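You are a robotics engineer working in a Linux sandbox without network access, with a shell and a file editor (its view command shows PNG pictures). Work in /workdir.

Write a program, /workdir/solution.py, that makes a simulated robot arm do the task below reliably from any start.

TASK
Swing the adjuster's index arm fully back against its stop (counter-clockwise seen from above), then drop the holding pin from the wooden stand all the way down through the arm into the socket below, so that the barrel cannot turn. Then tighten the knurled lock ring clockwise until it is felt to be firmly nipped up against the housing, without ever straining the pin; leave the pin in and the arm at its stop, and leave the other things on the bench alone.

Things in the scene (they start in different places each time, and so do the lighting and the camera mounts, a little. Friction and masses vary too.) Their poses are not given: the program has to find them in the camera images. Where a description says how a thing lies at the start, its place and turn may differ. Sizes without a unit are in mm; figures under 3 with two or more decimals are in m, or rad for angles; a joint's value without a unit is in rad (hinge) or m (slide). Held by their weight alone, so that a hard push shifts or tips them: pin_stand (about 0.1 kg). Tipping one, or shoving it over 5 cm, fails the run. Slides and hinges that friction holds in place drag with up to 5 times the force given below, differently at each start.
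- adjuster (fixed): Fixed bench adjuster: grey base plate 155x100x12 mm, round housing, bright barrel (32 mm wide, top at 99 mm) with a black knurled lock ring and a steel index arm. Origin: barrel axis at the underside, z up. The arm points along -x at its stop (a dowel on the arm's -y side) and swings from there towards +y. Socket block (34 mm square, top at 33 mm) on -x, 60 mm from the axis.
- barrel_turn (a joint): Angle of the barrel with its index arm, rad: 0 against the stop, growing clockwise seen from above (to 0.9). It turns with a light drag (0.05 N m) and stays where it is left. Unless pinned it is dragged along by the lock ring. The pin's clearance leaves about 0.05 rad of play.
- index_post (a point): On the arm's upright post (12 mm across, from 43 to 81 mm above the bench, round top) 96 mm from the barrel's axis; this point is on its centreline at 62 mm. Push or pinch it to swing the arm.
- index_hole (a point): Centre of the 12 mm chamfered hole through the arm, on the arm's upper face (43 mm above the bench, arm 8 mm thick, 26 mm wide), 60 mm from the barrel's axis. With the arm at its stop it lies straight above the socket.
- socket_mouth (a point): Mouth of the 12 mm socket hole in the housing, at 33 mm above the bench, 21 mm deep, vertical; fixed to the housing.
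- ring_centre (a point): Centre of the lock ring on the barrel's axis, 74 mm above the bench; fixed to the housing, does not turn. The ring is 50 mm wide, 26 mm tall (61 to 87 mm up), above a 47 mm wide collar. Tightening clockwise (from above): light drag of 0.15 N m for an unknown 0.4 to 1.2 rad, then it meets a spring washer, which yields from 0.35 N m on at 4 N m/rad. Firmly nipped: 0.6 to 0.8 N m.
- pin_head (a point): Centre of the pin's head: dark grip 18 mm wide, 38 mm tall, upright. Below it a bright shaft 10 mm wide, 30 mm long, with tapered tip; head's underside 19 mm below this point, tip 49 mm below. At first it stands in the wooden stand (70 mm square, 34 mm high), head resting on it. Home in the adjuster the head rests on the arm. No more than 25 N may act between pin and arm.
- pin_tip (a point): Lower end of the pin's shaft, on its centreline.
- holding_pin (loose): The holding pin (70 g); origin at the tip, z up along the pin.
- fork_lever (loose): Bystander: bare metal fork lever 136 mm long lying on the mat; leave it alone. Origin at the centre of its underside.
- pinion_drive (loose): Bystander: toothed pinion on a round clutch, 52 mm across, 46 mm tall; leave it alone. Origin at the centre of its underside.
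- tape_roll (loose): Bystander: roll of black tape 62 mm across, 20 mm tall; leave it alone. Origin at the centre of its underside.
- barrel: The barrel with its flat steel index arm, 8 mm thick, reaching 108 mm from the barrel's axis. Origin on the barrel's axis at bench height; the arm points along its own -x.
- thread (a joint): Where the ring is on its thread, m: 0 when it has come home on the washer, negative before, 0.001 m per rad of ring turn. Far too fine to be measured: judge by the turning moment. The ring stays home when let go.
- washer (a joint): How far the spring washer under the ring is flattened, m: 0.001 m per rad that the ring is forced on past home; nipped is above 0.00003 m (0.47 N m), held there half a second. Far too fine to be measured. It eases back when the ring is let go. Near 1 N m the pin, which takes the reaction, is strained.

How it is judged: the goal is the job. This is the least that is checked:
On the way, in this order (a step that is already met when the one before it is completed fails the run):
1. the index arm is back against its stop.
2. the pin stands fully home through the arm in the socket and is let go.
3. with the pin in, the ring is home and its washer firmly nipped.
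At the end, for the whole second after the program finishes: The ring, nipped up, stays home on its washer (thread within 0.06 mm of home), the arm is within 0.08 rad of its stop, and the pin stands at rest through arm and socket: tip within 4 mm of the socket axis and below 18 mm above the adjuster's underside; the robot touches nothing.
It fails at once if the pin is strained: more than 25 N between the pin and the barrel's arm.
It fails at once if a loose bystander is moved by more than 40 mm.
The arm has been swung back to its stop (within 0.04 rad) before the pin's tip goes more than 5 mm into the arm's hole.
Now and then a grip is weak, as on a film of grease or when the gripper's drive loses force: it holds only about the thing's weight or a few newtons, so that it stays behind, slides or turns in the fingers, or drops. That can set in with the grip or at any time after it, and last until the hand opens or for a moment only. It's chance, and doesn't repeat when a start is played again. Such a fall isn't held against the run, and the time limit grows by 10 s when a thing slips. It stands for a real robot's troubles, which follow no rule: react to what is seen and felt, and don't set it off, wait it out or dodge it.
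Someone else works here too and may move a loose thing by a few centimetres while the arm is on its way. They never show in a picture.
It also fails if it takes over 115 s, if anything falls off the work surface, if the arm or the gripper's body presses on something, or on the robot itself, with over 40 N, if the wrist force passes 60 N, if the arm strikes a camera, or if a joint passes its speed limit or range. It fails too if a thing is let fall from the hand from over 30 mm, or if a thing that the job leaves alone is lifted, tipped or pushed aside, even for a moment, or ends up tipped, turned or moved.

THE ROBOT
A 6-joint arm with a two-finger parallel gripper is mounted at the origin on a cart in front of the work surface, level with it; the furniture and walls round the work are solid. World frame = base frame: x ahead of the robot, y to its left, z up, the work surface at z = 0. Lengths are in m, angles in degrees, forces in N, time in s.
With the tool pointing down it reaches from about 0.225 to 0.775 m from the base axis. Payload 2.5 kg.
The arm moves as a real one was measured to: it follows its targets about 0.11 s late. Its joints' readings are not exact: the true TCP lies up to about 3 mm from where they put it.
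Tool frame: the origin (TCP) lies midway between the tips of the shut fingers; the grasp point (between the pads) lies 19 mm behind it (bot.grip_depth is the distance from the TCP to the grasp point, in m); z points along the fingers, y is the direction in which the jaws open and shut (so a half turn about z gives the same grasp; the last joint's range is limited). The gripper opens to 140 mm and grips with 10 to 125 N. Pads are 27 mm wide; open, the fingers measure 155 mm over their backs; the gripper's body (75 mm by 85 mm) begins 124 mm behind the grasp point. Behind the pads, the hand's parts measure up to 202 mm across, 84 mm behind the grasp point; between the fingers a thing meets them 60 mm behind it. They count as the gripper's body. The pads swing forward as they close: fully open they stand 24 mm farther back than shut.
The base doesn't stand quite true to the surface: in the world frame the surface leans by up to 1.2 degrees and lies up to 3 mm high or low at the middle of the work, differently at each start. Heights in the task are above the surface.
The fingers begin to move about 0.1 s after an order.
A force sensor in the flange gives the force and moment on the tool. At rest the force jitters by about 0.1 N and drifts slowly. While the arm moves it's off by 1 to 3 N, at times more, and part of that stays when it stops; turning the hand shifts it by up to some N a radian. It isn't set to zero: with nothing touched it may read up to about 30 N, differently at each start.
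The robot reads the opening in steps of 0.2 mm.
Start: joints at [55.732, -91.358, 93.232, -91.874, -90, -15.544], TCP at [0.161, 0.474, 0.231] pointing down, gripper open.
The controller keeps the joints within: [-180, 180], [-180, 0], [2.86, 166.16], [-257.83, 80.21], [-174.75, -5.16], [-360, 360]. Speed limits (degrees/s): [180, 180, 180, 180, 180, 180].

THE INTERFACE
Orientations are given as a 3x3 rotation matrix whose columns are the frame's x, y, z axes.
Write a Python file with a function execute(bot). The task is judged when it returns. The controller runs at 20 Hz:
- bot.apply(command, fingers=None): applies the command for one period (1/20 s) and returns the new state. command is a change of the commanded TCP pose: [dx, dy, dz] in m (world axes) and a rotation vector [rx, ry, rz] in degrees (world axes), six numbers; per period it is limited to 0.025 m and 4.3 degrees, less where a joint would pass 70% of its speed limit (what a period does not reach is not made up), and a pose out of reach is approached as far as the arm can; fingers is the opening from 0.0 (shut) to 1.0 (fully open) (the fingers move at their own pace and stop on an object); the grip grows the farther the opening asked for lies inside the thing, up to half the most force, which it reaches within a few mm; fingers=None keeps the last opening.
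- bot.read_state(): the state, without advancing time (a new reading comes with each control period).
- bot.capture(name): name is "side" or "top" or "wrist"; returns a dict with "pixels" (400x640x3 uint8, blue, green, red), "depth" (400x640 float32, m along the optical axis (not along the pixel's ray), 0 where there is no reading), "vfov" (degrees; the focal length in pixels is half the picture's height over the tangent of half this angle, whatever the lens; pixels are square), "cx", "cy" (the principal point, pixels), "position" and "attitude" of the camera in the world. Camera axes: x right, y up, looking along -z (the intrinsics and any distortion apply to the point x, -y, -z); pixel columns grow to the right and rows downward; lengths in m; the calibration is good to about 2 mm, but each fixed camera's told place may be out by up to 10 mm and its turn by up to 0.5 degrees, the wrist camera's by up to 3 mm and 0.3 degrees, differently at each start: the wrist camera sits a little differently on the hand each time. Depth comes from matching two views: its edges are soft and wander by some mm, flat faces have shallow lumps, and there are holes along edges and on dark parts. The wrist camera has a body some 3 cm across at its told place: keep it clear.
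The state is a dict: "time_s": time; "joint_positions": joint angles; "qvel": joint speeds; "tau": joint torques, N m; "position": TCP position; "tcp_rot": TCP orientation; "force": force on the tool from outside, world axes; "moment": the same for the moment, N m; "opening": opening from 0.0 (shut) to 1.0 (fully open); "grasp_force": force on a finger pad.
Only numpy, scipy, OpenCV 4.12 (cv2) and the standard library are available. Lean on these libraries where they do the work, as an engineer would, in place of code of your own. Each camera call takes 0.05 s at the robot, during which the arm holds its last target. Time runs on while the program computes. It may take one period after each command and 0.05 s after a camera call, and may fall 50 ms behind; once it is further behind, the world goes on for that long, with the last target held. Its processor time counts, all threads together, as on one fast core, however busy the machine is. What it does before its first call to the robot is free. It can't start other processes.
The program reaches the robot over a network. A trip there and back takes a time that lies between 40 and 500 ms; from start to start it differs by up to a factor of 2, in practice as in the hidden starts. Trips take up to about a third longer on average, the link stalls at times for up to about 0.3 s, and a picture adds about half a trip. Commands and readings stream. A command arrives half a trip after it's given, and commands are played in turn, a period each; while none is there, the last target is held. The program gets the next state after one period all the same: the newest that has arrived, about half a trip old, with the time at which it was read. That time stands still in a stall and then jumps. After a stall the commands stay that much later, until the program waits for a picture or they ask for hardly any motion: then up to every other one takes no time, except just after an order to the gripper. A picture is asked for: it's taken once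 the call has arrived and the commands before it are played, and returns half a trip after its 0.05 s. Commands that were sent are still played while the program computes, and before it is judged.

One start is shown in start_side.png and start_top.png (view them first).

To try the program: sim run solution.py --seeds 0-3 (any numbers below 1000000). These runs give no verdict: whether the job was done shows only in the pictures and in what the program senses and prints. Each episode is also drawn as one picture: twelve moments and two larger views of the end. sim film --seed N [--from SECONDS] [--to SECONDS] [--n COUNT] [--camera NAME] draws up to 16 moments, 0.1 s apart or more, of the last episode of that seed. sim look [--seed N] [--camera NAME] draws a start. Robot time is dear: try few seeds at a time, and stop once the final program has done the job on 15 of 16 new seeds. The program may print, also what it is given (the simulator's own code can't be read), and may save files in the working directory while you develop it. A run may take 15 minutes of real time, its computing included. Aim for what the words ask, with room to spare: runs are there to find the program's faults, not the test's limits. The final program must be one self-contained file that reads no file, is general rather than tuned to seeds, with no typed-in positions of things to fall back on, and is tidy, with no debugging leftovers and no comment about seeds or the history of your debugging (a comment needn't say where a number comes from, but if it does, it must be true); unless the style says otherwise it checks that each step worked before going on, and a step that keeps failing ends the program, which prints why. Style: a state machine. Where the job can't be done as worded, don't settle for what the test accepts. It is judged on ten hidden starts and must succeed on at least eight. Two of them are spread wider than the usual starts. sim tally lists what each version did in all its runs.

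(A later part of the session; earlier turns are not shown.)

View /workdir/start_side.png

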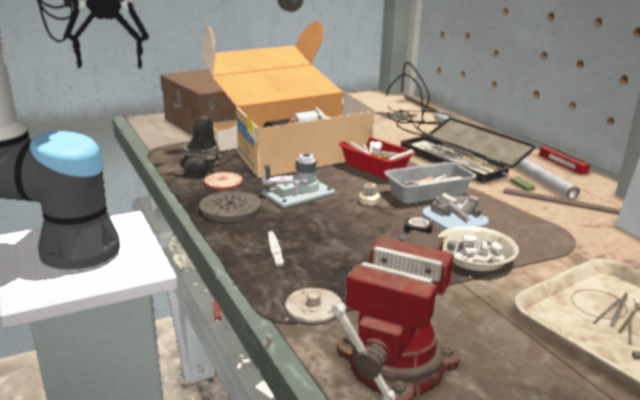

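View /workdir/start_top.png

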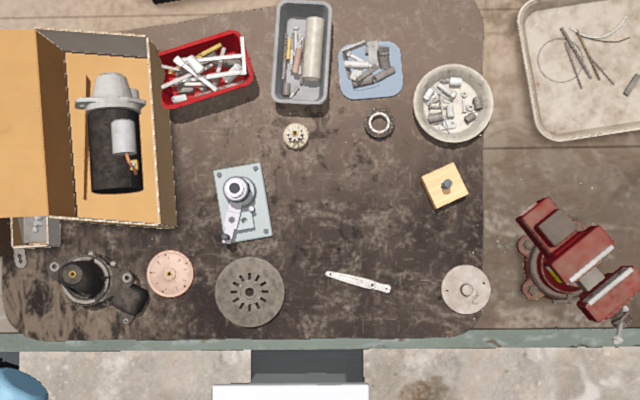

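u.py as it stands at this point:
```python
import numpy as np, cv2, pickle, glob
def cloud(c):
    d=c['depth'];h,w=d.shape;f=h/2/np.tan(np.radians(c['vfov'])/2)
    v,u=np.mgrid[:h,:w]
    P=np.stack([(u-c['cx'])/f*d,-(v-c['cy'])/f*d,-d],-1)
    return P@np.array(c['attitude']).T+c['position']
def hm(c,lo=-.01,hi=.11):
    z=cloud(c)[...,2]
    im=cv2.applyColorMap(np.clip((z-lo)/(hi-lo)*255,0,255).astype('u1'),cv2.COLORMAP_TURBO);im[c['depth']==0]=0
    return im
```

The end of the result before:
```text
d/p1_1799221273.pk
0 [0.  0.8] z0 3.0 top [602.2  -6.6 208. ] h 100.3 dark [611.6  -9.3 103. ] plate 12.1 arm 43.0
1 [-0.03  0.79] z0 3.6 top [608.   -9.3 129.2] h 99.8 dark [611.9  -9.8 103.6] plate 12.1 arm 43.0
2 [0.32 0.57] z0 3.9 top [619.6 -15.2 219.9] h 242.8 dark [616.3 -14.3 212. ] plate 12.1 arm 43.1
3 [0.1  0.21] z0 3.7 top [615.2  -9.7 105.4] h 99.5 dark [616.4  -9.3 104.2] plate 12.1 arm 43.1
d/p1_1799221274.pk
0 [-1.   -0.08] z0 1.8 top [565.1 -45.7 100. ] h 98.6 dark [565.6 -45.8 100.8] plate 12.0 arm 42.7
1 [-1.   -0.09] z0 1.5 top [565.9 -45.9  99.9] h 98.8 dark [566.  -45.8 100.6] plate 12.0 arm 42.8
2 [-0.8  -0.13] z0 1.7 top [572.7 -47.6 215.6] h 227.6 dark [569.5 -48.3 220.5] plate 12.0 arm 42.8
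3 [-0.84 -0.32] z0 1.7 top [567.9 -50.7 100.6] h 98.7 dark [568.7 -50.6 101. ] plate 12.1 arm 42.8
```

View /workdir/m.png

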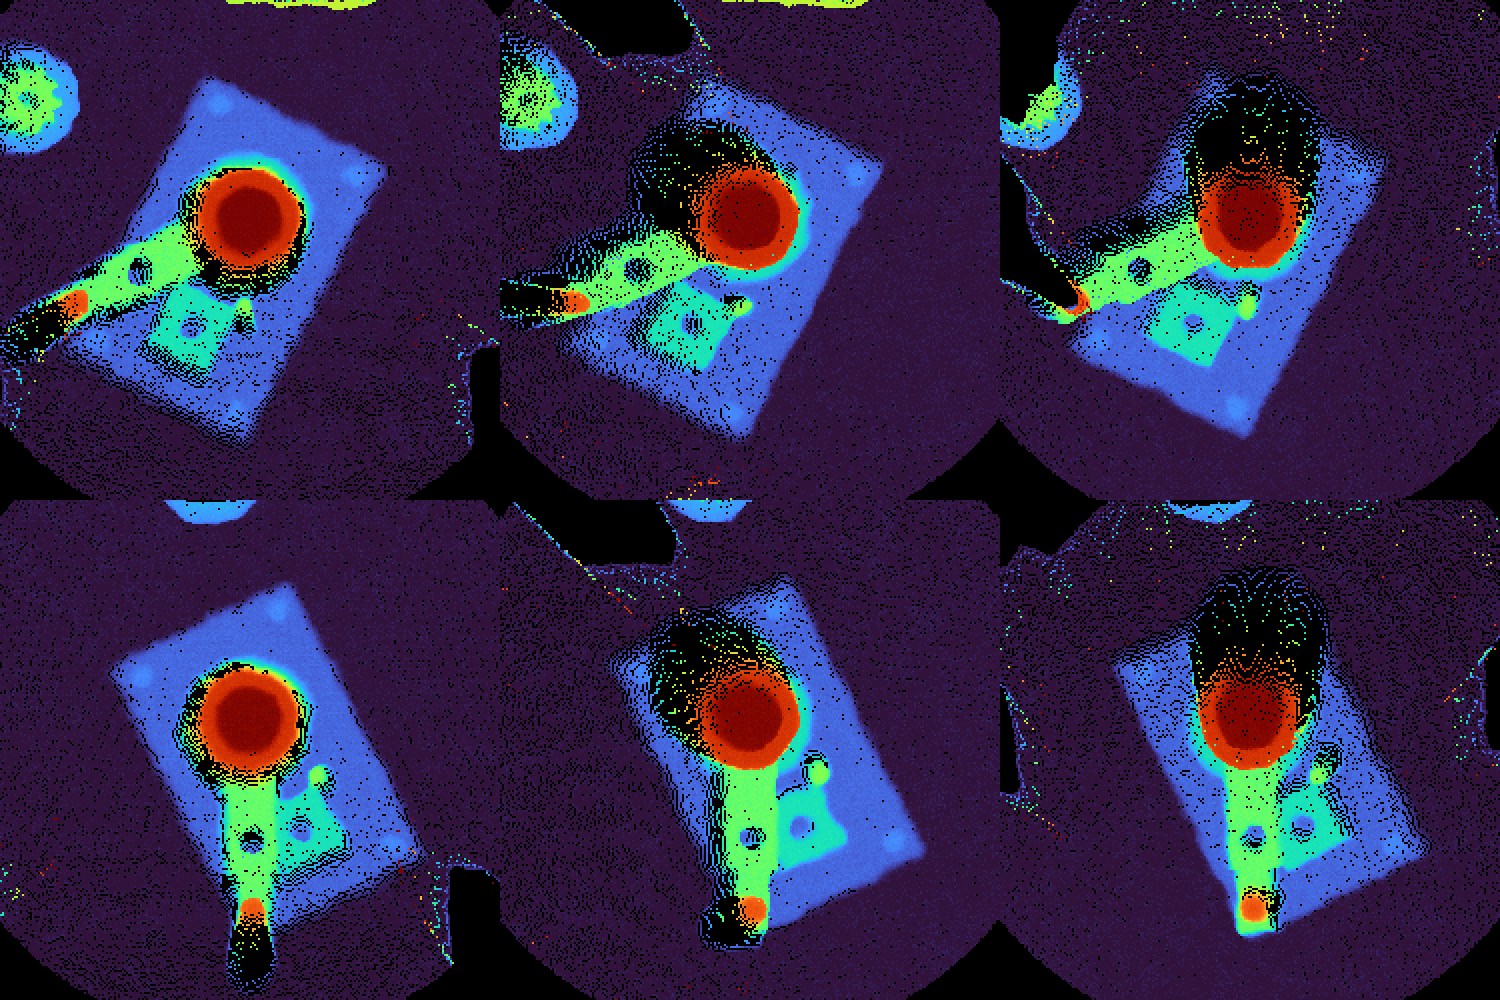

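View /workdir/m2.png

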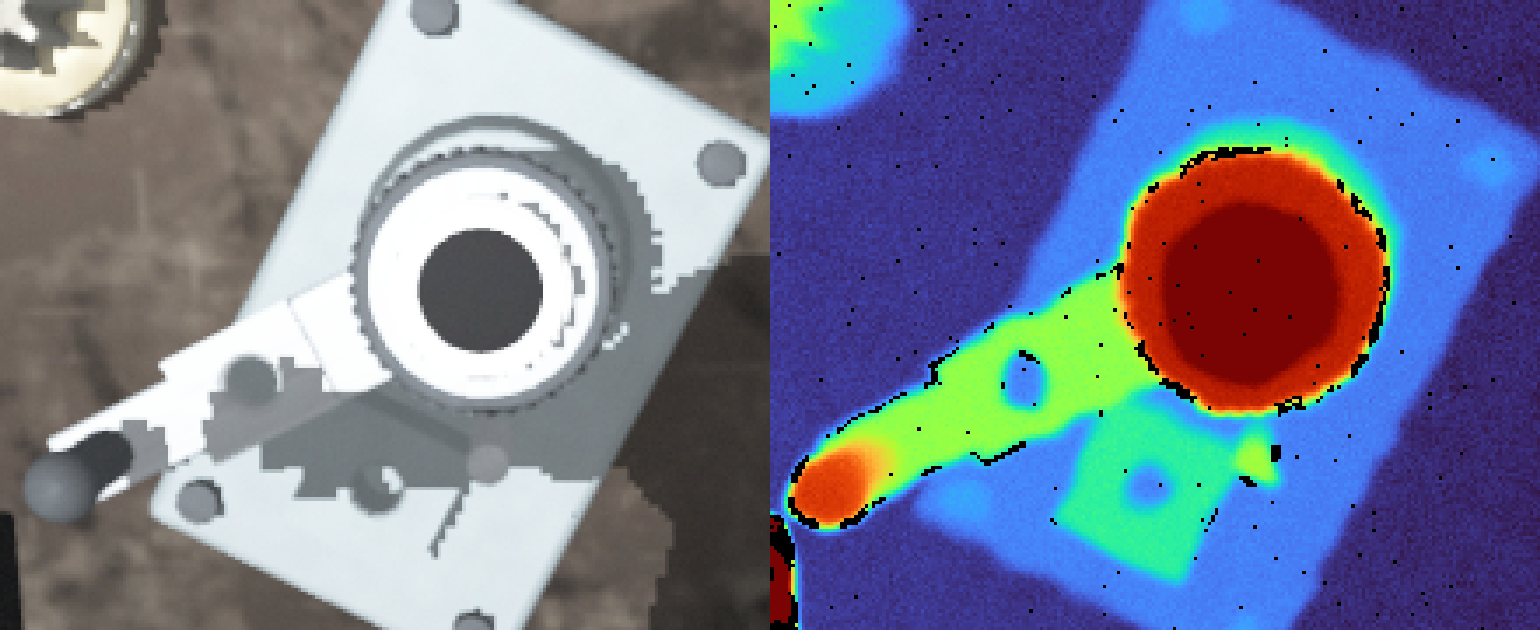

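```bash
cd /workdir; cat > a2.py <<'E'
from u import *
from scipy import ndimage as ndi
exec(open('a1.py').read().split('ims=[]')[0])
out=[]
for f in sorted(glob.glob('d/p1*')):
    D=pickle.load(open(f,'rb'))
    c=D['w'][1]
    P=cloud(c);ok=c['depth']>0
    near=np.linalg.norm(P[...,:2]-c['s']['position'][:2],axis=-1)<.18
    k=plane(P,ok&near);h=P[...,2]-P[...,:2]@k[:2]-k[2]
    b=np.median(P[ok&near&(abs(h-.099)<.004)],0);r=np.linalg.norm(P[...,:2]-b[:2],axis=-1)
    top=ok&(r<.03)&(h>.093)&(h<.11);dark=ndi.binary_fill_holes(top)&(c['pixels'].mean(-1)<110)&(r<.014)
    b=P[dark&ok&(h<.11)].mean(0);F=200/np.tan(np.radians(c['vfov'])/2)
    print('disc r',np.sqrt(dark.sum()/np.pi)*np.median(c['depth'][dark])/F)
    n=np.r_[-k[:2],1];o=b-n*(b[2]-b[:2]@k[:2]-k[2])
    m=ok&(abs(h-.012)<.003)&(r<.125);l,_=ndi.label(ndi.binary_opening(m,iterations=2));
    m=np.isin(l,np.unique(l[m&(r<.05)&(l>0)]))
    Q=((P[m]-o)[:,:2]*1e3).astype('f4');rc=cv2.minAreaRect(Q);print(rc)
    a=np.arctan2(-rc[0][1],-rc[0][0]);a2=np.radians(rc[2]);a=a2+np.round((a-a2)/(np.pi/2))*np.pi/2
    ex=np.array([np.cos(a),np.sin(a),0]);ex[2]=ex[:2]@k[:2];ey=np.cross(n,ex)
    for H in(.012,.043):
        X,Y=np.meshgrid(np.arange(-120,70,.25)/1e3,np.arange(100,-60,-.25)/1e3)
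        W=o+X[...,None]*ex+Y[...,None]*ey+H*n;q=(W-c['position'])@c['attitude']
        im=cv2.remap(c['pixels'],(c['cx']+F*q[...,0]/-q[...,2]).astype('f4'),(c['cy']-F*q[...,1]/-q[...,2]).astype('f4'),cv2.INTER_CUBIC)
        for x in range(0,760,80): im[::4,x]=(0,0,255)
        for y in range(0,640,80): im[y,::4]=(0,0,255)
        out.append(im)
    t=D['top'];z=cloud(t)[...,2];print('vise',np.percentile(z[200:330,515:640][t['depth'][200:330,515:640]>0],99),'box',np.percentile(z[30:230,0:170][t['depth'][30:230,0:170]>0],[90,99.5]), 'thing',np.percentile(z[250:310,40:110][t['depth'][250:310,40:110]>0],99))
cv2.imwrite('m.png',np.vstack([np.hstack(out[:2]),np.hstack(out[2:4])]))
E
python3 a2.py
```

View /workdir/m.png

```text
disc r 0.01095491945998324
((-20.092178344726562, 10.755264282226562), (100.1417007446289, 154.75918579101562), 62.381675720214844)
vise 0.19000640635641272 box [0.15720234 0.16826289] thing 0.14458495353474182
disc r 0.01093717479260871
((-19.66970443725586, -9.433647155761719), (153.8950958251953, 99.12459564208984), 26.529571533203125)
vise 0.18395560385746584 box [0.13166175 0.14528249] thing 0.1311809740417709
```

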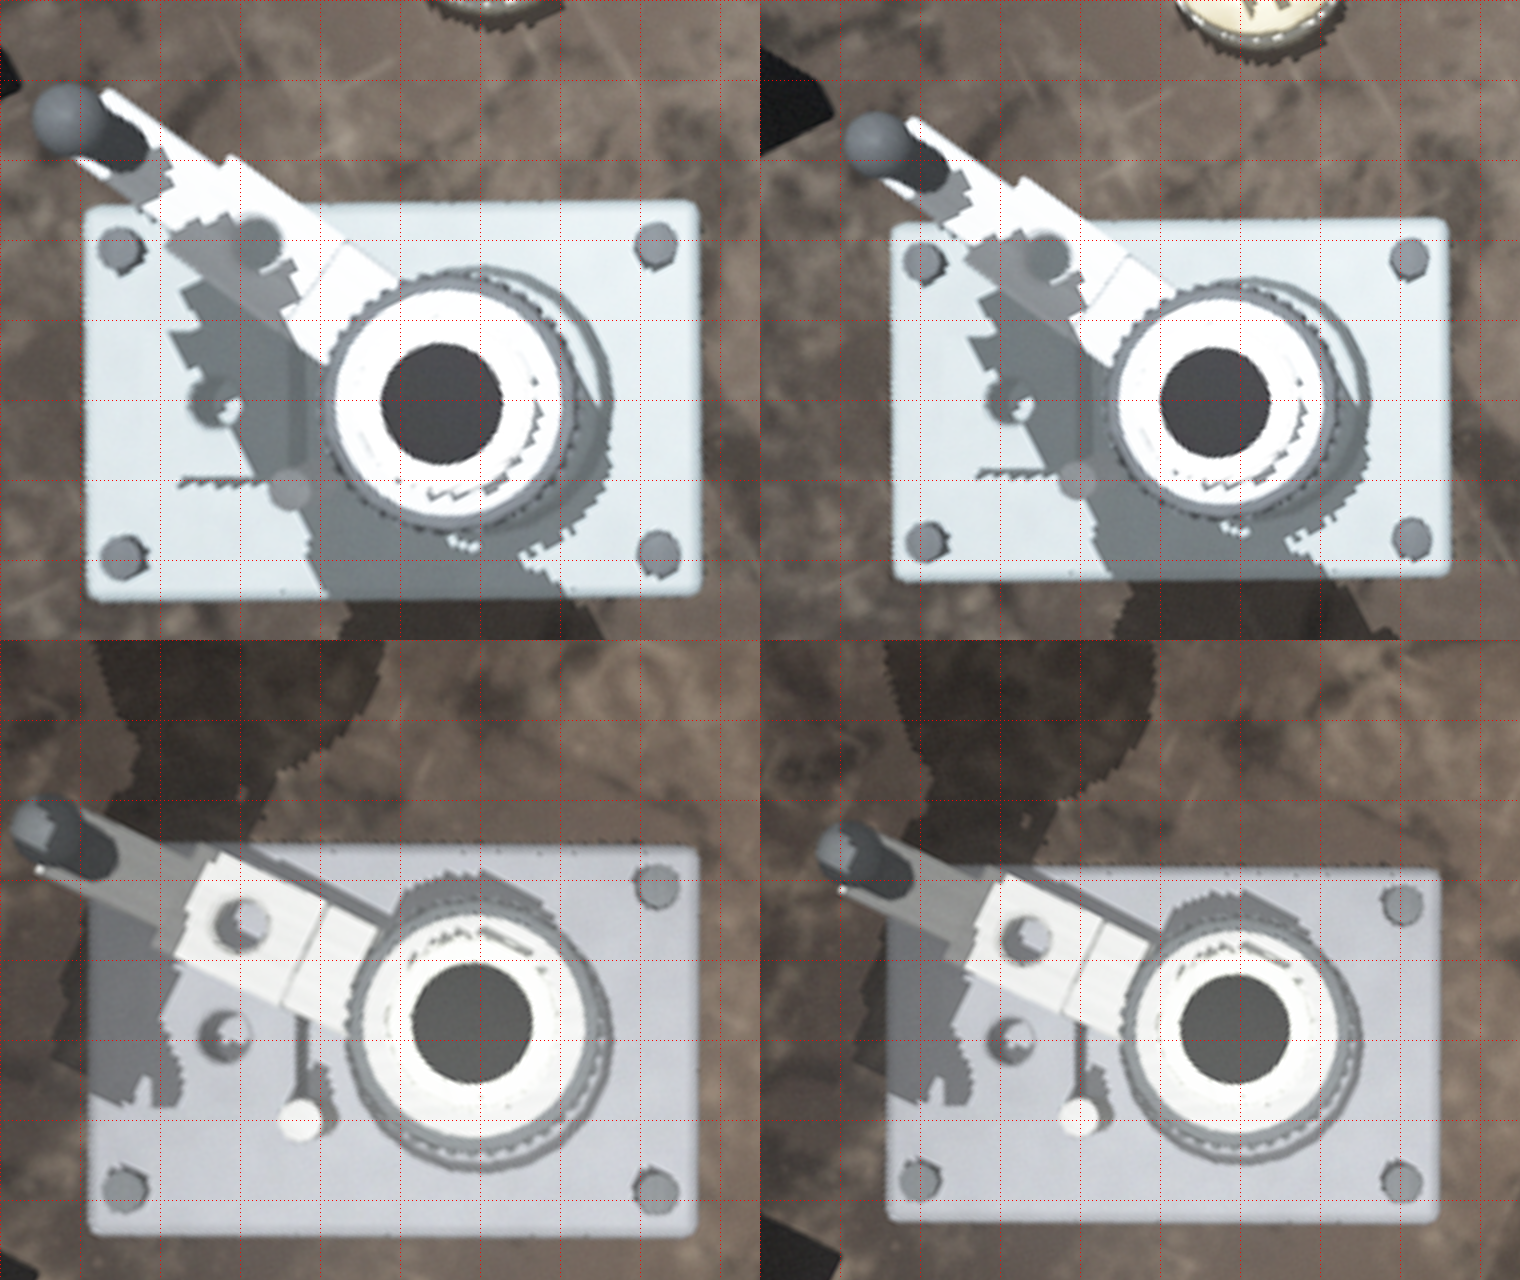

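```bash
cd /workdir; cat > solution.py <<'E'
"""Swing the index arm to its stop, pin it, and nip up the lock ring.

Lengths are in m, angles in rad. Heights are above the bench.
"""
from collections import Counter

import cv2
import numpy as np
from scipy import ndimage
from scipy.spatial.transform import Rotation

# The adjuster, in its own frame
PLATE_X, PLATE_HALF_Y, PLATE_TOP = (-0.100, 0.055), 0.050, 0.012
BARREL_TOP, BORE_RADIUS = 0.099, 0.011
RING_RADIUS, RING_TOP = 0.025, 0.087
ARM_TOP, HOLE_REACH = 0.043, 0.060
POST_REACH, POST_RADIUS = 0.096, 0.006
WASHER_YIELD, WASHER_RATE = 0.35, 4.0       # N m, N m/rad

# The pin and its stand
HEAD_RADIUS, HEAD_LENGTH, SHAFT_LENGTH = 0.009, 0.038, 0.030
STAND_WIDTH, STAND_TOP = 0.070, 0.034

# The robot
PERIOD = 0.05
FULL_OPENING = 0.140
NARROW, WIDE = 0.044, 0.074                 # openings round the pin or post, and round the ring
LOOK_HEIGHT, CLEAR_HEIGHT = 0.135, 0.120    # TCP heights
PIN_GRIP_HEIGHT = 0.007                     # TCP above the underside of the pin's head

NIP_TORQUE = 0.70                           # N m
Z = np.array([0.0, 0.0, 1.0])


class StepFailed(Exception):
    """A step did not work; `retry` is the state to go on from, if there is one."""

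    def __init__(self, why, retry=None):
        super().__init__(why)
        self.retry = retry


# ---------------------------------------------------------------- geometry

def unit(v):
    return v / np.linalg.norm(v)


def turn(rotvec):
    return Rotation.from_rotvec(rotvec).as_matrix()


def rotvec_between(a, b):
    """World rotation vector that takes orientation a to orientation b."""
    return Rotation.from_matrix(b @ a.T).as_rotvec()


class Frame:
    """A frame standing on the bench: z is the bench's normal, x has the given heading."""

    def __init__(self, origin, up, heading=0.0):
        self.origin, self.up, self.heading = origin, up, heading
        y = unit(np.cross(up, [np.cos(heading), np.sin(heading), 0.0]))
        self.axes = np.column_stack([np.cross(y, up), y, up])

    def world(self, x, y, z):
        return self.origin + np.stack(np.broadcast_arrays(x, y, z), -1) @ self.axes.T

    def local(self, points):
        return (points - self.origin) @ self.axes

    def under(self, point):
        """The same frame, slid along the bench to stand under a point."""
        return Frame(point - self.up * self.local(point)[2], self.up, self.heading)

    def turned(self, angle):
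        return Frame(self.origin, self.up, self.heading + angle)

    @property
    def tool(self):
        """Tool orientation with the fingers down and the jaws along this frame's y."""
        return self.axes * [1, -1, -1]


# ---------------------------------------------------------------- vision

class View:
    """A picture as a point cloud, with the bench's plane fitted round the point `near`."""

    def __init__(self, picture, near=None, radius=0.2):
        self.position, self.attitude = picture["position"], picture["attitude"]
        self.cx, self.cy = picture["cx"], picture["cy"]
        depth = picture["depth"]
        self.focal = depth.shape[0] / 2 / np.tan(np.radians(picture["vfov"]) / 2)
        rows, cols = np.indices(depth.shape)
        rays = np.dstack([(cols - self.cx) / self.focal, (self.cy - rows) / self.focal,
                          -np.ones(depth.shape)])
        depth = np.where(depth > 0, depth, np.nan)
        self.points = (rays * depth[..., None]) @ self.attitude.T + self.position
        colour = picture["pixels"].astype(np.float32)
        self.grey = colour.mean(axis=2)
        self.warmth = colour[..., 2] - colour[..., 0]
        self.bench = self._fit_bench(self.position if near is None else near, radius)
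        self.height = (self.points - self.bench.origin) @ self.bench.up

    def _fit_bench(self, near, radius):
        points = self.points[::3, ::3].reshape(-1, 3)
        points = points[(np.hypot(*(points - near)[:, :2].T) < radius) & (abs(points[:, 2]) < 0.03)]
        if len(points) < 300:
            raise StepFailed("the bench is not in view")
        design = np.c_[points[:, :2] - near[:2], np.ones(len(points))]
        plane = np.array([0.0, 0.0, np.percentile(points[:, 2], 35)])
        for band in (0.008, 0.006, 0.004, 0.003, 0.002, 0.0015, 0.0015):
            flat = abs(design @ plane - points[:, 2]) < band
            plane = np.linalg.lstsq(design[flat], points[flat, 2], rcond=None)[0]
        return Frame(np.r_[near[:2], plane[2]], unit(np.r_[-plane[:2], 1.0]))

    def sample(self, image, points):
        """Values of an image where world points appear in it; NaN outside it."""
        x, y, z = np.moveaxis((points - self.position) @ self.attitude, -1, 0)
        pixel = [self.cy + self.focal * y / z, self.cx - self.focal * x / z]
        return ndimage.map_coordinates(image, pixel, order=1, cval=np.nan)

    def blobs(self, mask, grow=1):
        """The connected patches of a mask, each as (its points, its area seen from the camera)."""
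        labels, _ = ndimage.label(ndimage.binary_closing(mask, iterations=grow))
        for index, box in enumerate(ndimage.find_objects(labels), 1):
            points = self.points[box][(labels[box] == index) & mask[box]]
            if len(points) >= 12:
                distance = np.median((self.position - points) @ self.attitude[:, 2])
                yield points, len(points) * (distance / self.focal) ** 2

    def fit_disc(self, image, frame, height, radius, search=0.003):
        """Slide a frame to stand under the centre of a disc that is darker than its surroundings."""
        pitch = 0.0002
        half, inner = round((radius + search) / pitch) + 6, round(radius / pitch) + 6
        y, x = np.mgrid[-half:half + 1, -half:half + 1] * pitch
        patch = np.nan_to_num(self.sample(image, frame.world(x, y, height))).astype(np.float32)
        off_rim = (np.hypot(*np.mgrid[-inner:inner + 1, -inner:inner + 1]) - radius / pitch) / 2.5
        rim = (off_rim * np.exp(-off_rim ** 2 / 2)).astype(np.float32)
        col, row = cv2.minMaxLoc(cv2.matchTemplate(patch, rim, cv2.TM_CCOEFF))[3]
        return frame.under(frame.world((col - half + inner) * pitch, (row - half + inner) * pitch, 0.0))


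def find_barrel_roughly(view):
    """The best match to a lone tower of the ring's size, in a view from high above."""
    heights = ndimage.median_filter(np.nan_to_num(view.height), 3).astype(np.float32)
    pixel = view.position[2] / view.focal
    half = round(0.075 / pixel)
    reach = np.hypot(*np.mgrid[-half:half + 1, -half:half + 1]) * pixel
    tower = np.interp(reach, [0.017, 0.026, 0.036, 0.07], [BARREL_TOP, 0.07, 0.02, 0.01])
    weight = np.where(reach < RING_RADIUS, 2.0, reach < 0.075)
    misfit = cv2.matchTemplate(heights, tower.astype(np.float32), cv2.TM_SQDIFF,
                               mask=weight.astype(np.float32))
    points = view.points[half:-half, half:-half]
    in_reach = (abs(np.hypot(points[..., 0], points[..., 1]) - 0.52) < 0.28) & (points[..., 2] > 0.06)
    if not in_reach.any():
        return None
    return points[in_reach][np.argmin(misfit[in_reach])]


def find_stand(view):
    """Centre of the wood-coloured square at the stand's height, or None."""
    wood = (view.warmth > 35) & (view.height > 0.015) & (view.height < 0.06)
    best, least = None, 0.03
    for points, area in view.blobs(wood):
        centre, sides, _ = cv2.minAreaRect((points[:, :2] * 1000).astype(np.float32))
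        misfit = (abs(np.array(sides) / 1000 - STAND_WIDTH).sum()
                  + abs(np.sqrt(area) - STAND_WIDTH) + abs(np.median(view.bench.local(points)[:, 2]) - STAND_TOP))
        if misfit < least:
            best, least = np.r_[np.array(centre) / 1000, np.median(points[:, 2])], misfit
    return best


def find_barrel(view):
    """Frame under the barrel's axis, from the dark bore in its top, or None."""
    for points, area in view.blobs(abs(view.height - BARREL_TOP) < 0.005):
        if 0.0005 < area < 0.0012 and np.ptp(points[:, :2], axis=0).max() < 0.045:
            return view.fit_disc(view.grey, view.bench.under(points.mean(axis=0)), BARREL_TOP, BORE_RADIUS)
    return None


def plate_outline(margin):
    """x and y of points along the four edges of the base plate, `margin` outside them."""
    along = np.linspace(PLATE_X[0] + 0.005, PLATE_X[1] - 0.005, 60)
    across = np.linspace(-PLATE_HALF_Y + 0.005, PLATE_HALF_Y - 0.005, 60)
    flat = np.ones(60)
    return (np.array([along, along, flat * (PLATE_X[0] - margin), flat * (PLATE_X[1] + margin)]),
            np.array([flat * (PLATE_HALF_Y + margin), flat * -(PLATE_HALF_Y + margin), across, across]))


def align_to_plate(view, barrel):
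    """Turn the barrel's frame to the base plate: roughly by depth, then by its edges in the picture."""
    def edge_step(frame, image, margin, width):
        inside, outside = (view.sample(image, frame.world(*plate_outline(margin + side * width), PLATE_TOP))
                           for side in (-1, 1))
        return np.nan_to_num(inside - outside)

    raised = np.where(view.height < 0.02, np.clip(view.height, 0, PLATE_TOP), np.nan)
    rough = max((barrel.turned(a) for a in np.radians(np.arange(-180, 180, 1.5))),
                key=lambda f: edge_step(f, raised, 0.0, 0.003).sum())
    brightness = np.log(view.grey + 20)
    return max((rough.turned(a) for a in np.radians(np.arange(-3, 3.01, 0.1))),
               key=lambda f: np.max([edge_step(f, brightness, m, 0.0006).sum(axis=1)
                                     for m in np.arange(-0.0012, 0.0013, 0.0003)], axis=0).sum())


def arm_angle(view, adjuster):
    """The arm's angle from its stop, from its upper face outside the ring and the dowel, or None."""
    x, y, _ = adjuster.local(view.points[abs(view.height - ARM_TOP) < 0.003]).T
    reach, angle = np.hypot(x, y), np.arctan2(y, -x)
    on_arm = (reach > 0.054) & (reach < 0.108) & (angle > -0.4) & (angle < 1.3)
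    if on_arm.sum() < 150:
        return None
    on_arm &= abs(angle - np.median(angle[on_arm])) * reach < 0.018
    return np.arctan2(y[on_arm].mean(), -x[on_arm].mean())


def find_pin_top(view, near, height, within):
    """Centre of the top of an upright pin's head, at about a given height near a point, or None."""
    close = np.hypot(*(view.points - near)[..., :2].T).T < within
    for points, area in view.blobs(close & (abs(view.height - height) < 0.006)):
        heights = view.bench.local(points)[:, 2]
        top = points[heights > np.percentile(heights, 75) - 0.0015]
        if 0.00012 < area < 0.0005 and np.ptp(top[:, :2], axis=0).max() < 0.026:
            return top.mean(axis=0)
    return None


# ---------------------------------------------------------------- motion

class Hand:
    """Keeps the commanded tool pose, and the zero of the force sensor in the tool's frame."""

    def __init__(self, bot):
        self.bot = bot
        self.state = bot.read_state()
        self.position, self.rotation = self.state["position"], self.state["tcp_rot"]
        self.asked_opening = FULL_OPENING
        self.zero = np.zeros((2, 3))
        self.camera_shift, self.camera_tilt = np.zeros(3), np.zeros(3)    # mount errors, tool frame

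    @property
    def opening(self):
        return self.state["opening"] * FULL_OPENING

    def _raw_wrench(self):
        return np.array([self.state["force"], self.state["moment"]]) @ self.state["tcp_rot"]

    @property
    def force(self):
        return self.state["tcp_rot"] @ (self._raw_wrench() - self.zero)[0]

    @property
    def moment(self):
        return self.state["tcp_rot"] @ (self._raw_wrench() - self.zero)[1]

    def step(self, position=None, rotation=None):
        position = self.position if position is None else position
        rotation = self.rotation if rotation is None else rotation
        command = np.r_[position - self.position, np.degrees(rotvec_between(self.rotation, rotation))]
        self.state = self.bot.apply(command, fingers=self.asked_opening / FULL_OPENING)
        self.position, self.rotation = position, rotation

    def wait(self, seconds):
        """Hold still until the readings are that much newer."""
        until = self.state["time_s"] + seconds - PERIOD / 2
        while self.state["time_s"] < until:
            self.step()

    def tare(self):
        readings = []
        for _ in range(4):
            self.step()
            readings.append(self._raw_wrench())
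        self.zero = np.mean(readings, axis=0)

    def glide(self, position, rotation=None, speed=0.35):
        """Send a smooth straight move without waiting for the arm to follow it."""
        start, start_rotation = self.position, self.rotation
        spin = rotvec_between(start_rotation, start_rotation if rotation is None else rotation)
        distance, angle = np.linalg.norm(position - start), np.linalg.norm(spin)
        seconds = max(np.pi / 2 * max(distance / speed, angle / 1.3), 2 * np.sqrt(distance), PERIOD)
        for phase in np.linspace(0, np.pi, int(np.ceil(seconds / PERIOD)) + 1)[1:]:
            share = (1 - np.cos(phase)) / 2
            self.step(start + share * (position - start), turn(share * spin) @ start_rotation)

    def settle(self):
        """Wait until the arm is seen at rest on its target; False if it does not get there."""
        until = self.state["time_s"] + 1.5
        while self.state["time_s"] < until:
            self.step()
            if (np.linalg.norm(self.state["position"] - self.position) < 0.0003
                    and np.linalg.norm(rotvec_between(self.state["tcp_rot"], self.rotation)) < 0.002):
                return True
        return False

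    def move(self, position, rotation=None, speed=0.35):
        """Move through free space and arrive, making up whatever the controller cut short."""
        rotation = self.rotation if rotation is None else rotation
        for _ in range(3):
            self.glide(position, rotation, speed)
            if self.settle():
                return
            self.position, self.rotation = self.state["position"], self.state["tcp_rot"]
        raise StepFailed(f"the arm cannot reach {position.round(3)}")

    def feel_to(self, position, speed, lead, limit):
        """Move straight, never commanding more than `lead` beyond the newest reading.

        Returns False, having stopped, as soon as the force exceeds `limit`.
        """
        direction = unit(position - self.position)
        until = self.state["time_s"] + 10.0
        while self.state["time_s"] < until:
            if np.linalg.norm(self.force) > limit:
                return False
            if (position - self.state["position"]) @ direction < 0.0003:
                return True
            ahead = (self.position - self.state["position"]) @ direction
            advance = min(speed * PERIOD, lead - ahead, (position - self.position) @ direction)
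            self.step(self.position + direction * max(advance, 0.0))
        return False

    def set_jaws(self, opening):
        """Order an opening and wait until the fingers reach it or stop on something."""
        self.asked_opening = opening
        start, until = self.opening, self.state["time_s"] + 2.5
        while self.state["time_s"] < until and abs(self.opening - opening) > 0.001:
            before = self.opening
            self.wait(2 * PERIOD)
            if abs(self.opening - start) > 0.002 and abs(self.opening - before) < 0.0003:
                break

    def look(self, near):
        """A wrist view, corrected for the camera's mount."""
        picture = dict(self.bot.capture("wrist"))
        picture["position"] = picture["position"] + self.rotation @ self.camera_shift
        picture["attitude"] = turn(self.rotation @ self.camera_tilt) @ picture["attitude"]
        self.step()
        return View(picture, near)


# ---------------------------------------------------------------- the job

class Job:
    """The state machine. Each state returns the next one, or raises StepFailed."""

    MAX_FAILURES = 4

    def __init__(self, bot):
        self.bot, self.hand = bot, Hand(bot)
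        self.barrel_guess = self.stand = self.adjuster = self.pin = self.arm = None

    def run(self):
        state, failures = self.survey, Counter()
        while state is not None:
            try:
                state = state()
            except StepFailed as failure:
                name = state.__name__
                failures[name] += 1
                print(f"{self.hand.state['time_s']:.1f} s, {name}: {failure}")
                if failure.retry is None or failures[name] >= self.MAX_FAILURES:
                    print(f"Giving up in {name}: {failure}")
                    return
                state = failure.retry

    def rise(self, height=CLEAR_HEIGHT):
        short = height - self.adjuster.local(self.hand.position)[2]
        if short > 0:
            self.hand.glide(self.hand.position + self.adjuster.up * short)

    def look_at_adjuster(self, frame):
        self.hand.move(frame.world(-0.09, 0.0, LOOK_HEIGHT), frame.tool)
        return self.hand.look(frame.origin)

    def survey(self):
        """Find the adjuster and the stand roughly from above."""
        view = View(self.bot.capture("top"), radius=0.3)
        self.barrel_guess, self.stand = find_barrel_roughly(view), find_stand(view)
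        if self.barrel_guess is None or self.stand is None:
            raise StepFailed("the adjuster or the stand is not to be seen", self.survey)
        return self.measure

    def measure(self):
        """Locate the adjuster from two sides; the difference gives the camera's mount error."""
        hand = self.hand
        hand.asked_opening = NARROW
        x, y, _ = self.barrel_guess
        guess = Frame(np.array([x, y, 0.0]), Z, np.arctan2(y, x))
        sides = [guess.turned(np.pi / 2), guess]
        hand.glide(sides[0].world(-0.13, 0.0, max(hand.position[2], 0.23)), sides[0].tool, speed=0.45)
        first, second = (find_barrel(self.look_at_adjuster(side)) for side in sides)
        if first is None or second is None:
            raise StepFailed("the barrel is not where the top camera showed it", self.survey)

        difference = (sides[0].tool - sides[1].tool)[:2, :2]
        lean = sides[1].tool @ np.r_[np.linalg.solve(difference, (second.up - first.up)[:2]), 0.0]
        shift = sides[1].tool @ np.r_[np.linalg.solve(difference, (second.origin - first.origin)[:2]), 0.0]
        tilt = np.cross(Z, lean)
        view = hand.look(guess.origin)
        top = second.world(0.0, 0.0, BARREL_TOP)
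        shift_of_top = shift + lean * BARREL_TOP
        hand.camera_tilt += hand.rotation.T @ tilt
        hand.camera_shift += hand.rotation.T @ (shift_of_top - np.cross(tilt, top - view.position))

        view = hand.look(guess.origin)
        barrel = find_barrel(view)
        if barrel is None:
            raise StepFailed("the barrel is lost from view", self.survey)
        self.adjuster = align_to_plate(view, barrel)
        self.arm = arm_angle(view, self.adjuster)
        print('DBG adj', self.adjuster.origin.round(4), self.adjuster.up.round(4), np.degrees(self.adjuster.heading).round(2), 'arm', self.arm, 'mount', hand.camera_shift.round(4), np.degrees(hand.camera_tilt).round(2))
        if self.arm is None:
            raise StepFailed("the index arm is not to be seen", self.measure)
        return self.swing_arm

    def swing_arm(self):
        """Straddle the post and push it round with one pad until the stop is felt."""
        hand, height = self.hand, 0.055
        pad = NARROW / 2 - POST_RADIUS

        def pushing(angle, gap=0.0, z=height):
            frame = self.adjuster.turned(-angle)
            return frame.world(-POST_REACH, gap - pad, z), frame.tool

        hand.move(*pushing(self.arm, 0.009, 0.095))
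        hand.tare()
        if not hand.feel_to(pushing(self.arm, 0.009)[0], 0.06, 0.015, 10.0):
            self.rise()
            raise StepFailed("a finger met something beside the post", self.check_arm)
        hand.glide(*pushing(self.arm))
        last = min(self.arm, 0.04)
        for angle in np.linspace(self.arm, last, int((self.arm - last) / 0.022) + 2):
            hand.step(*pushing(angle))
            if np.linalg.norm(hand.force) > 15.0:
                break
        hand.settle()
        hand.feel_to(hand.position - self.adjuster.axes[:, 1] * 0.012, 0.005, 0.0015, 8.0)
        print('DBG stop', self.adjuster.local(hand.state['position']).round(4), hand.force.round(1))
        hand.glide(hand.position + self.adjuster.axes[:, 1] * 0.010)
        self.rise()
        return self.check_arm

    def check_arm(self):
        view = self.look_at_adjuster(self.adjuster)
        angle = arm_angle(view, self.adjuster)
        print('DBG arm', angle, self.adjuster.local(find_barrel(view).origin).round(4), align_to_plate(view, find_barrel(view)).heading - self.adjuster.heading)
        if angle is None:
            raise StepFailed("the index arm is not to be seen", self.check_arm)
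        self.arm = angle
        if angle > 0.025:
            raise StepFailed(f"the arm is {angle:.3f} rad from its stop", self.swing_arm)
        return self.find_pin

    def locate_pin(self, near):
        view = self.hand.look(near)
        top = find_pin_top(view, near, STAND_TOP + HEAD_LENGTH, 0.09)
        if top is None:
            return None
        pin = view.fit_disc(view.warmth, view.bench.under(top), STAND_TOP + HEAD_LENGTH, HEAD_RADIUS, 0.002)
        print('DBG pin', pin.origin.round(4), pin.local(top).round(4))
        return Frame(pin.origin, self.adjuster.up, self.adjuster.heading)

    def find_pin(self):
        over = self.adjuster.under(self.stand)
        self.hand.move(over.world(-0.05, 0.0, LOOK_HEIGHT), over.tool)
        self.pin = self.locate_pin(self.stand)
        if self.pin is None:
            raise StepFailed("the pin is not in its stand")
        return self.pick_pin

    def pick_pin(self):
        hand = self.hand
        hand.move(self.pin.world(0.0, 0.0, 0.088), self.pin.tool)
        self.locate_pin(self.pin.origin)
        hand.tare()
        hand.feel_to(self.pin.world(0.0, 0.0, STAND_TOP + PIN_GRIP_HEIGHT), 0.06, 0.015, 8.0)
        hand.look(self.pin.origin)
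        hand.set_jaws(2 * HEAD_RADIUS - 0.004)
        hand.wait(0.2)
        hand.look(self.pin.origin)
        hand.glide(hand.position + self.pin.up * 0.035, speed=0.1)
        self.rise(0.145)
        return self.insert_pin

    def insert_pin(self):
        hand = self.hand
        seated = ARM_TOP + PIN_GRIP_HEIGHT
        hand.glide(self.adjuster.world(-HOLE_REACH, 0.0, 0.145))
        hand.move(self.adjuster.world(-HOLE_REACH, 0.0, seated + SHAFT_LENGTH + 0.004))
        hand.look(self.adjuster.origin)
        hand.tare()
        ok = hand.feel_to(self.adjuster.world(-HOLE_REACH, 0.0, seated - 0.003), 0.012, 0.002, 5.0)
        print('DBG ins', ok, self.adjuster.local(hand.state['position']).round(4), hand.force.round(1))
        hand.wait(0.4)
        hand.set_jaws(NARROW)
        self.rise()
        return self.check_pin

    def check_pin(self):
        view = self.look_at_adjuster(self.adjuster)
        top = find_pin_top(view, self.adjuster.world(-HOLE_REACH, 0.0, 0.0), ARM_TOP + HEAD_LENGTH, 0.016)
        print('DBG pin in', self.adjuster.local(top).round(4), view.bench.local(top)[2], arm_angle(view, self.adjuster))
        return self.tighten

    def tighten(self):
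        hand, up = self.hand, self.adjuster.up
        start = self.adjuster.turned(0.6)
        hand.asked_opening = WIDE
        hand.move(start.world(0.0, 0.0, 0.11), start.tool)
        hand.tare()
        hand.feel_to(start.world(0.0, 0.0, 0.062), 0.06, 0.015, 8.0)
        hand.settle()
        hand.tare()
        hand.set_jaws(2 * RING_RADIUS - 0.008)
        hand.wait(0.4)
        sent, since = 0.0, None
        until = hand.state['time_s'] + 25
        while sent < 1.6 and hand.state['time_s'] < until:
            torque = hand.moment @ up
            reached = -rotvec_between(start.tool, hand.state["tcp_rot"]) @ up
            allowed = reached + (NIP_TORQUE - max(torque, WASHER_YIELD)) / WASHER_RATE
            sent += np.clip(allowed - sent, 0.0, 0.25 * PERIOD)
            force = hand.force - up * (hand.force @ up)
            hand.step(hand.position + force * 0.00005 * PERIOD, turn(-up * sent) @ start.tool)
            if torque > 0.66:
                break
        hand.wait(1.0)
        print('DBG nip', sent, hand.moment @ up, hand.force.round(1), start.local(hand.position).round(4))
        hand.set_jaws(WIDE)
        hand.wait(0.2)
        print('DBG free', hand.moment @ up)
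        self.rise()
        hand.asked_opening = NARROW
        self.check_pin()
        return None


def execute(bot):
    Job(bot).run()
E
cat > dev.py <<'E'
import numpy as np, pickle, time, os, traceback
src=open('/workdir/solution.py').read()
NS={};exec(compile(src,'solution.py','exec'),NS)
if os.path.exists('/workdir/patch.py'): exec(open('/workdir/patch.py').read(),NS)
class W:
    def __init__(s,b): s.b=b;s.L=[];s.C=[];s.grip_depth=b.grip_depth;s.S=[]
    def read_state(s): return s.b.read_state()
    def apply(s,c,fingers=None):
        r=s.b.apply(c,fingers=fingers);s.L.append((dict(r),np.array(c),fingers,s.job.hand.zero.copy(),s.job.hand.position.copy()));return r
    def capture(s,n):
        c=s.b.capture(n);s.C.append((n,s.b.read_state()['time_s'],dict(c),s.job.hand.rotation.copy(),s.job.hand.position.copy()));return c
def execute(bot):
    w=W(bot);J=NS['Job'];j=w.job=J(w)
    for n,f in list(vars(J).items()):
        if n in NS.get('STATES',()) or (callable(f) and getattr(f,'__code__',None) and f.__code__.co_argcount==1 and n!='run'):
            def mk(n,f):
                def g():
                    w.S.append((n,round(j.hand.state['time_s'],1)));return f(j)
                g.__name__=n;return g
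            setattr(j,n,mk(n,f))
    try: j.run()
    except Exception: print(traceback.format_exc())
    finally:
        print(' '.join(f'{n}@{t}' for n,t in w.S))
        a=j.adjuster;fn=f'/workdir/d/r_{w.L[0][0]["force"][0]:+.2f}_{time.time():.0f}.pk';print(fn)
        pickle.dump(dict(L=w.L,C=w.C,S=w.S,adj=a and (a.origin,a.up,a.heading),mount=(j.hand.camera_shift,j.hand.camera_tilt)),open(fn,'wb'))
E
cat > a3.py <<'E'
from u import *
import solution as S,time
for f in sorted(glob.glob('d/p1*')):
    D=pickle.load(open(f,'rb'));t=time.time()
    v=S.View(D['top'],radius=.3);b=S.find_barrel_roughly(v);st=S.find_stand(v);print(b,st,time.time()-t)
    for c in D['w'][:4]:
        t=time.time();v=S.View(c,b);t1=time.time();B=S.find_barrel(v);t2=time.time();A=S.align_to_plate(v,B);print(A.origin.round(4),np.degrees(A.heading).round(2),S.arm_angle(v,A),round(t1-t,3),round(t2-t1,3),round(time.time()-t2,3))
    for c in D['w'][4:]:
        v=S.View(c,st);top=S.find_pin_top(v,st,.072,.09);p=v.fit_disc(v.warmth,v.bench.under(top),.072,.009,.002);print(p.origin.round(4),p.local(top).round(4))
E
python3 a3.py
```

```text
[ 0.61015586 -0.00936487  0.10018622] [ 0.57957965 -0.21980257  0.03498081] 0.07298922538757324
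[ 0.6114 -0.008   0.003 ] -27.2 0.6463812078244207 0.017 0.007 0.099
[ 0.6117 -0.0083  0.0036] -27.2 0.6460186562438143 0.014 0.007 0.097
[ 0.6147 -0.006   0.0039] -27.1 0.6320827602380243 0.015 0.006 0.098
[ 0.617  -0.009   0.0037] -27.2 0.6216091770444823 0.013 0.006 0.099
[ 0.5738 -0.2205  0.0012] [0.0004 0.0008 0.0722]
[ 0.5738 -0.2207  0.0013] [-0.0002  0.0008  0.0724]
[ 0.5739 -0.2208  0.0013] [-0.0004  0.0004  0.0723]
[ 0.55058206 -0.04137524  0.08900997] [ 0.59168243 -0.22426361  0.0238085 ] 0.0631861686706543
[ 0.5637 -0.0458  0.0018] 26.3 0.4373982306044104 0.012 0.006 0.097
[ 0.5641 -0.0461  0.0015] 26.3 0.4300707496807312 0.014 0.006 0.099
[ 0.5682 -0.047   0.0018] 26.3 0.4242665505642015 0.013 0.006 0.099
[ 0.5674 -0.0511  0.0017] 26.2 0.4301735043633972 0.014 0.006 0.099
[ 0.5999 -0.2315  0.0012] [-0.001  -0.      0.0718]
[ 0.5973 -0.2285  0.0011] [-0.002  -0.002   0.0717]
Traceback (most recent call last):
  File "/workdir/a3.py", line 9, in <module>
    v=S.View(c,st);top=S.find_pin_top(v,st,.072,.09);p=v.fit_disc(v.warmth,v.bench.under(top),.072,.009,.002);print(p.origin.round(4),p.local(top).round(4))
                                                                           ~~~~~~~~~~~~~^^^^^
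  File "/workdir/solution.py", line 74, in under
    return Frame(point - self.up * self.local(point)[2], self.up, self.heading)
                                   ~~~~~~~~~~^^^^^^^
  File "/workdir/solution.py", line 70, in local
    return (points - self.origin) @ self.axes
            ~~~~~~~^~~~~~~~~~~~~
TypeError: unsupported operand type(s) for -: 'NoneType' and 'float'
```

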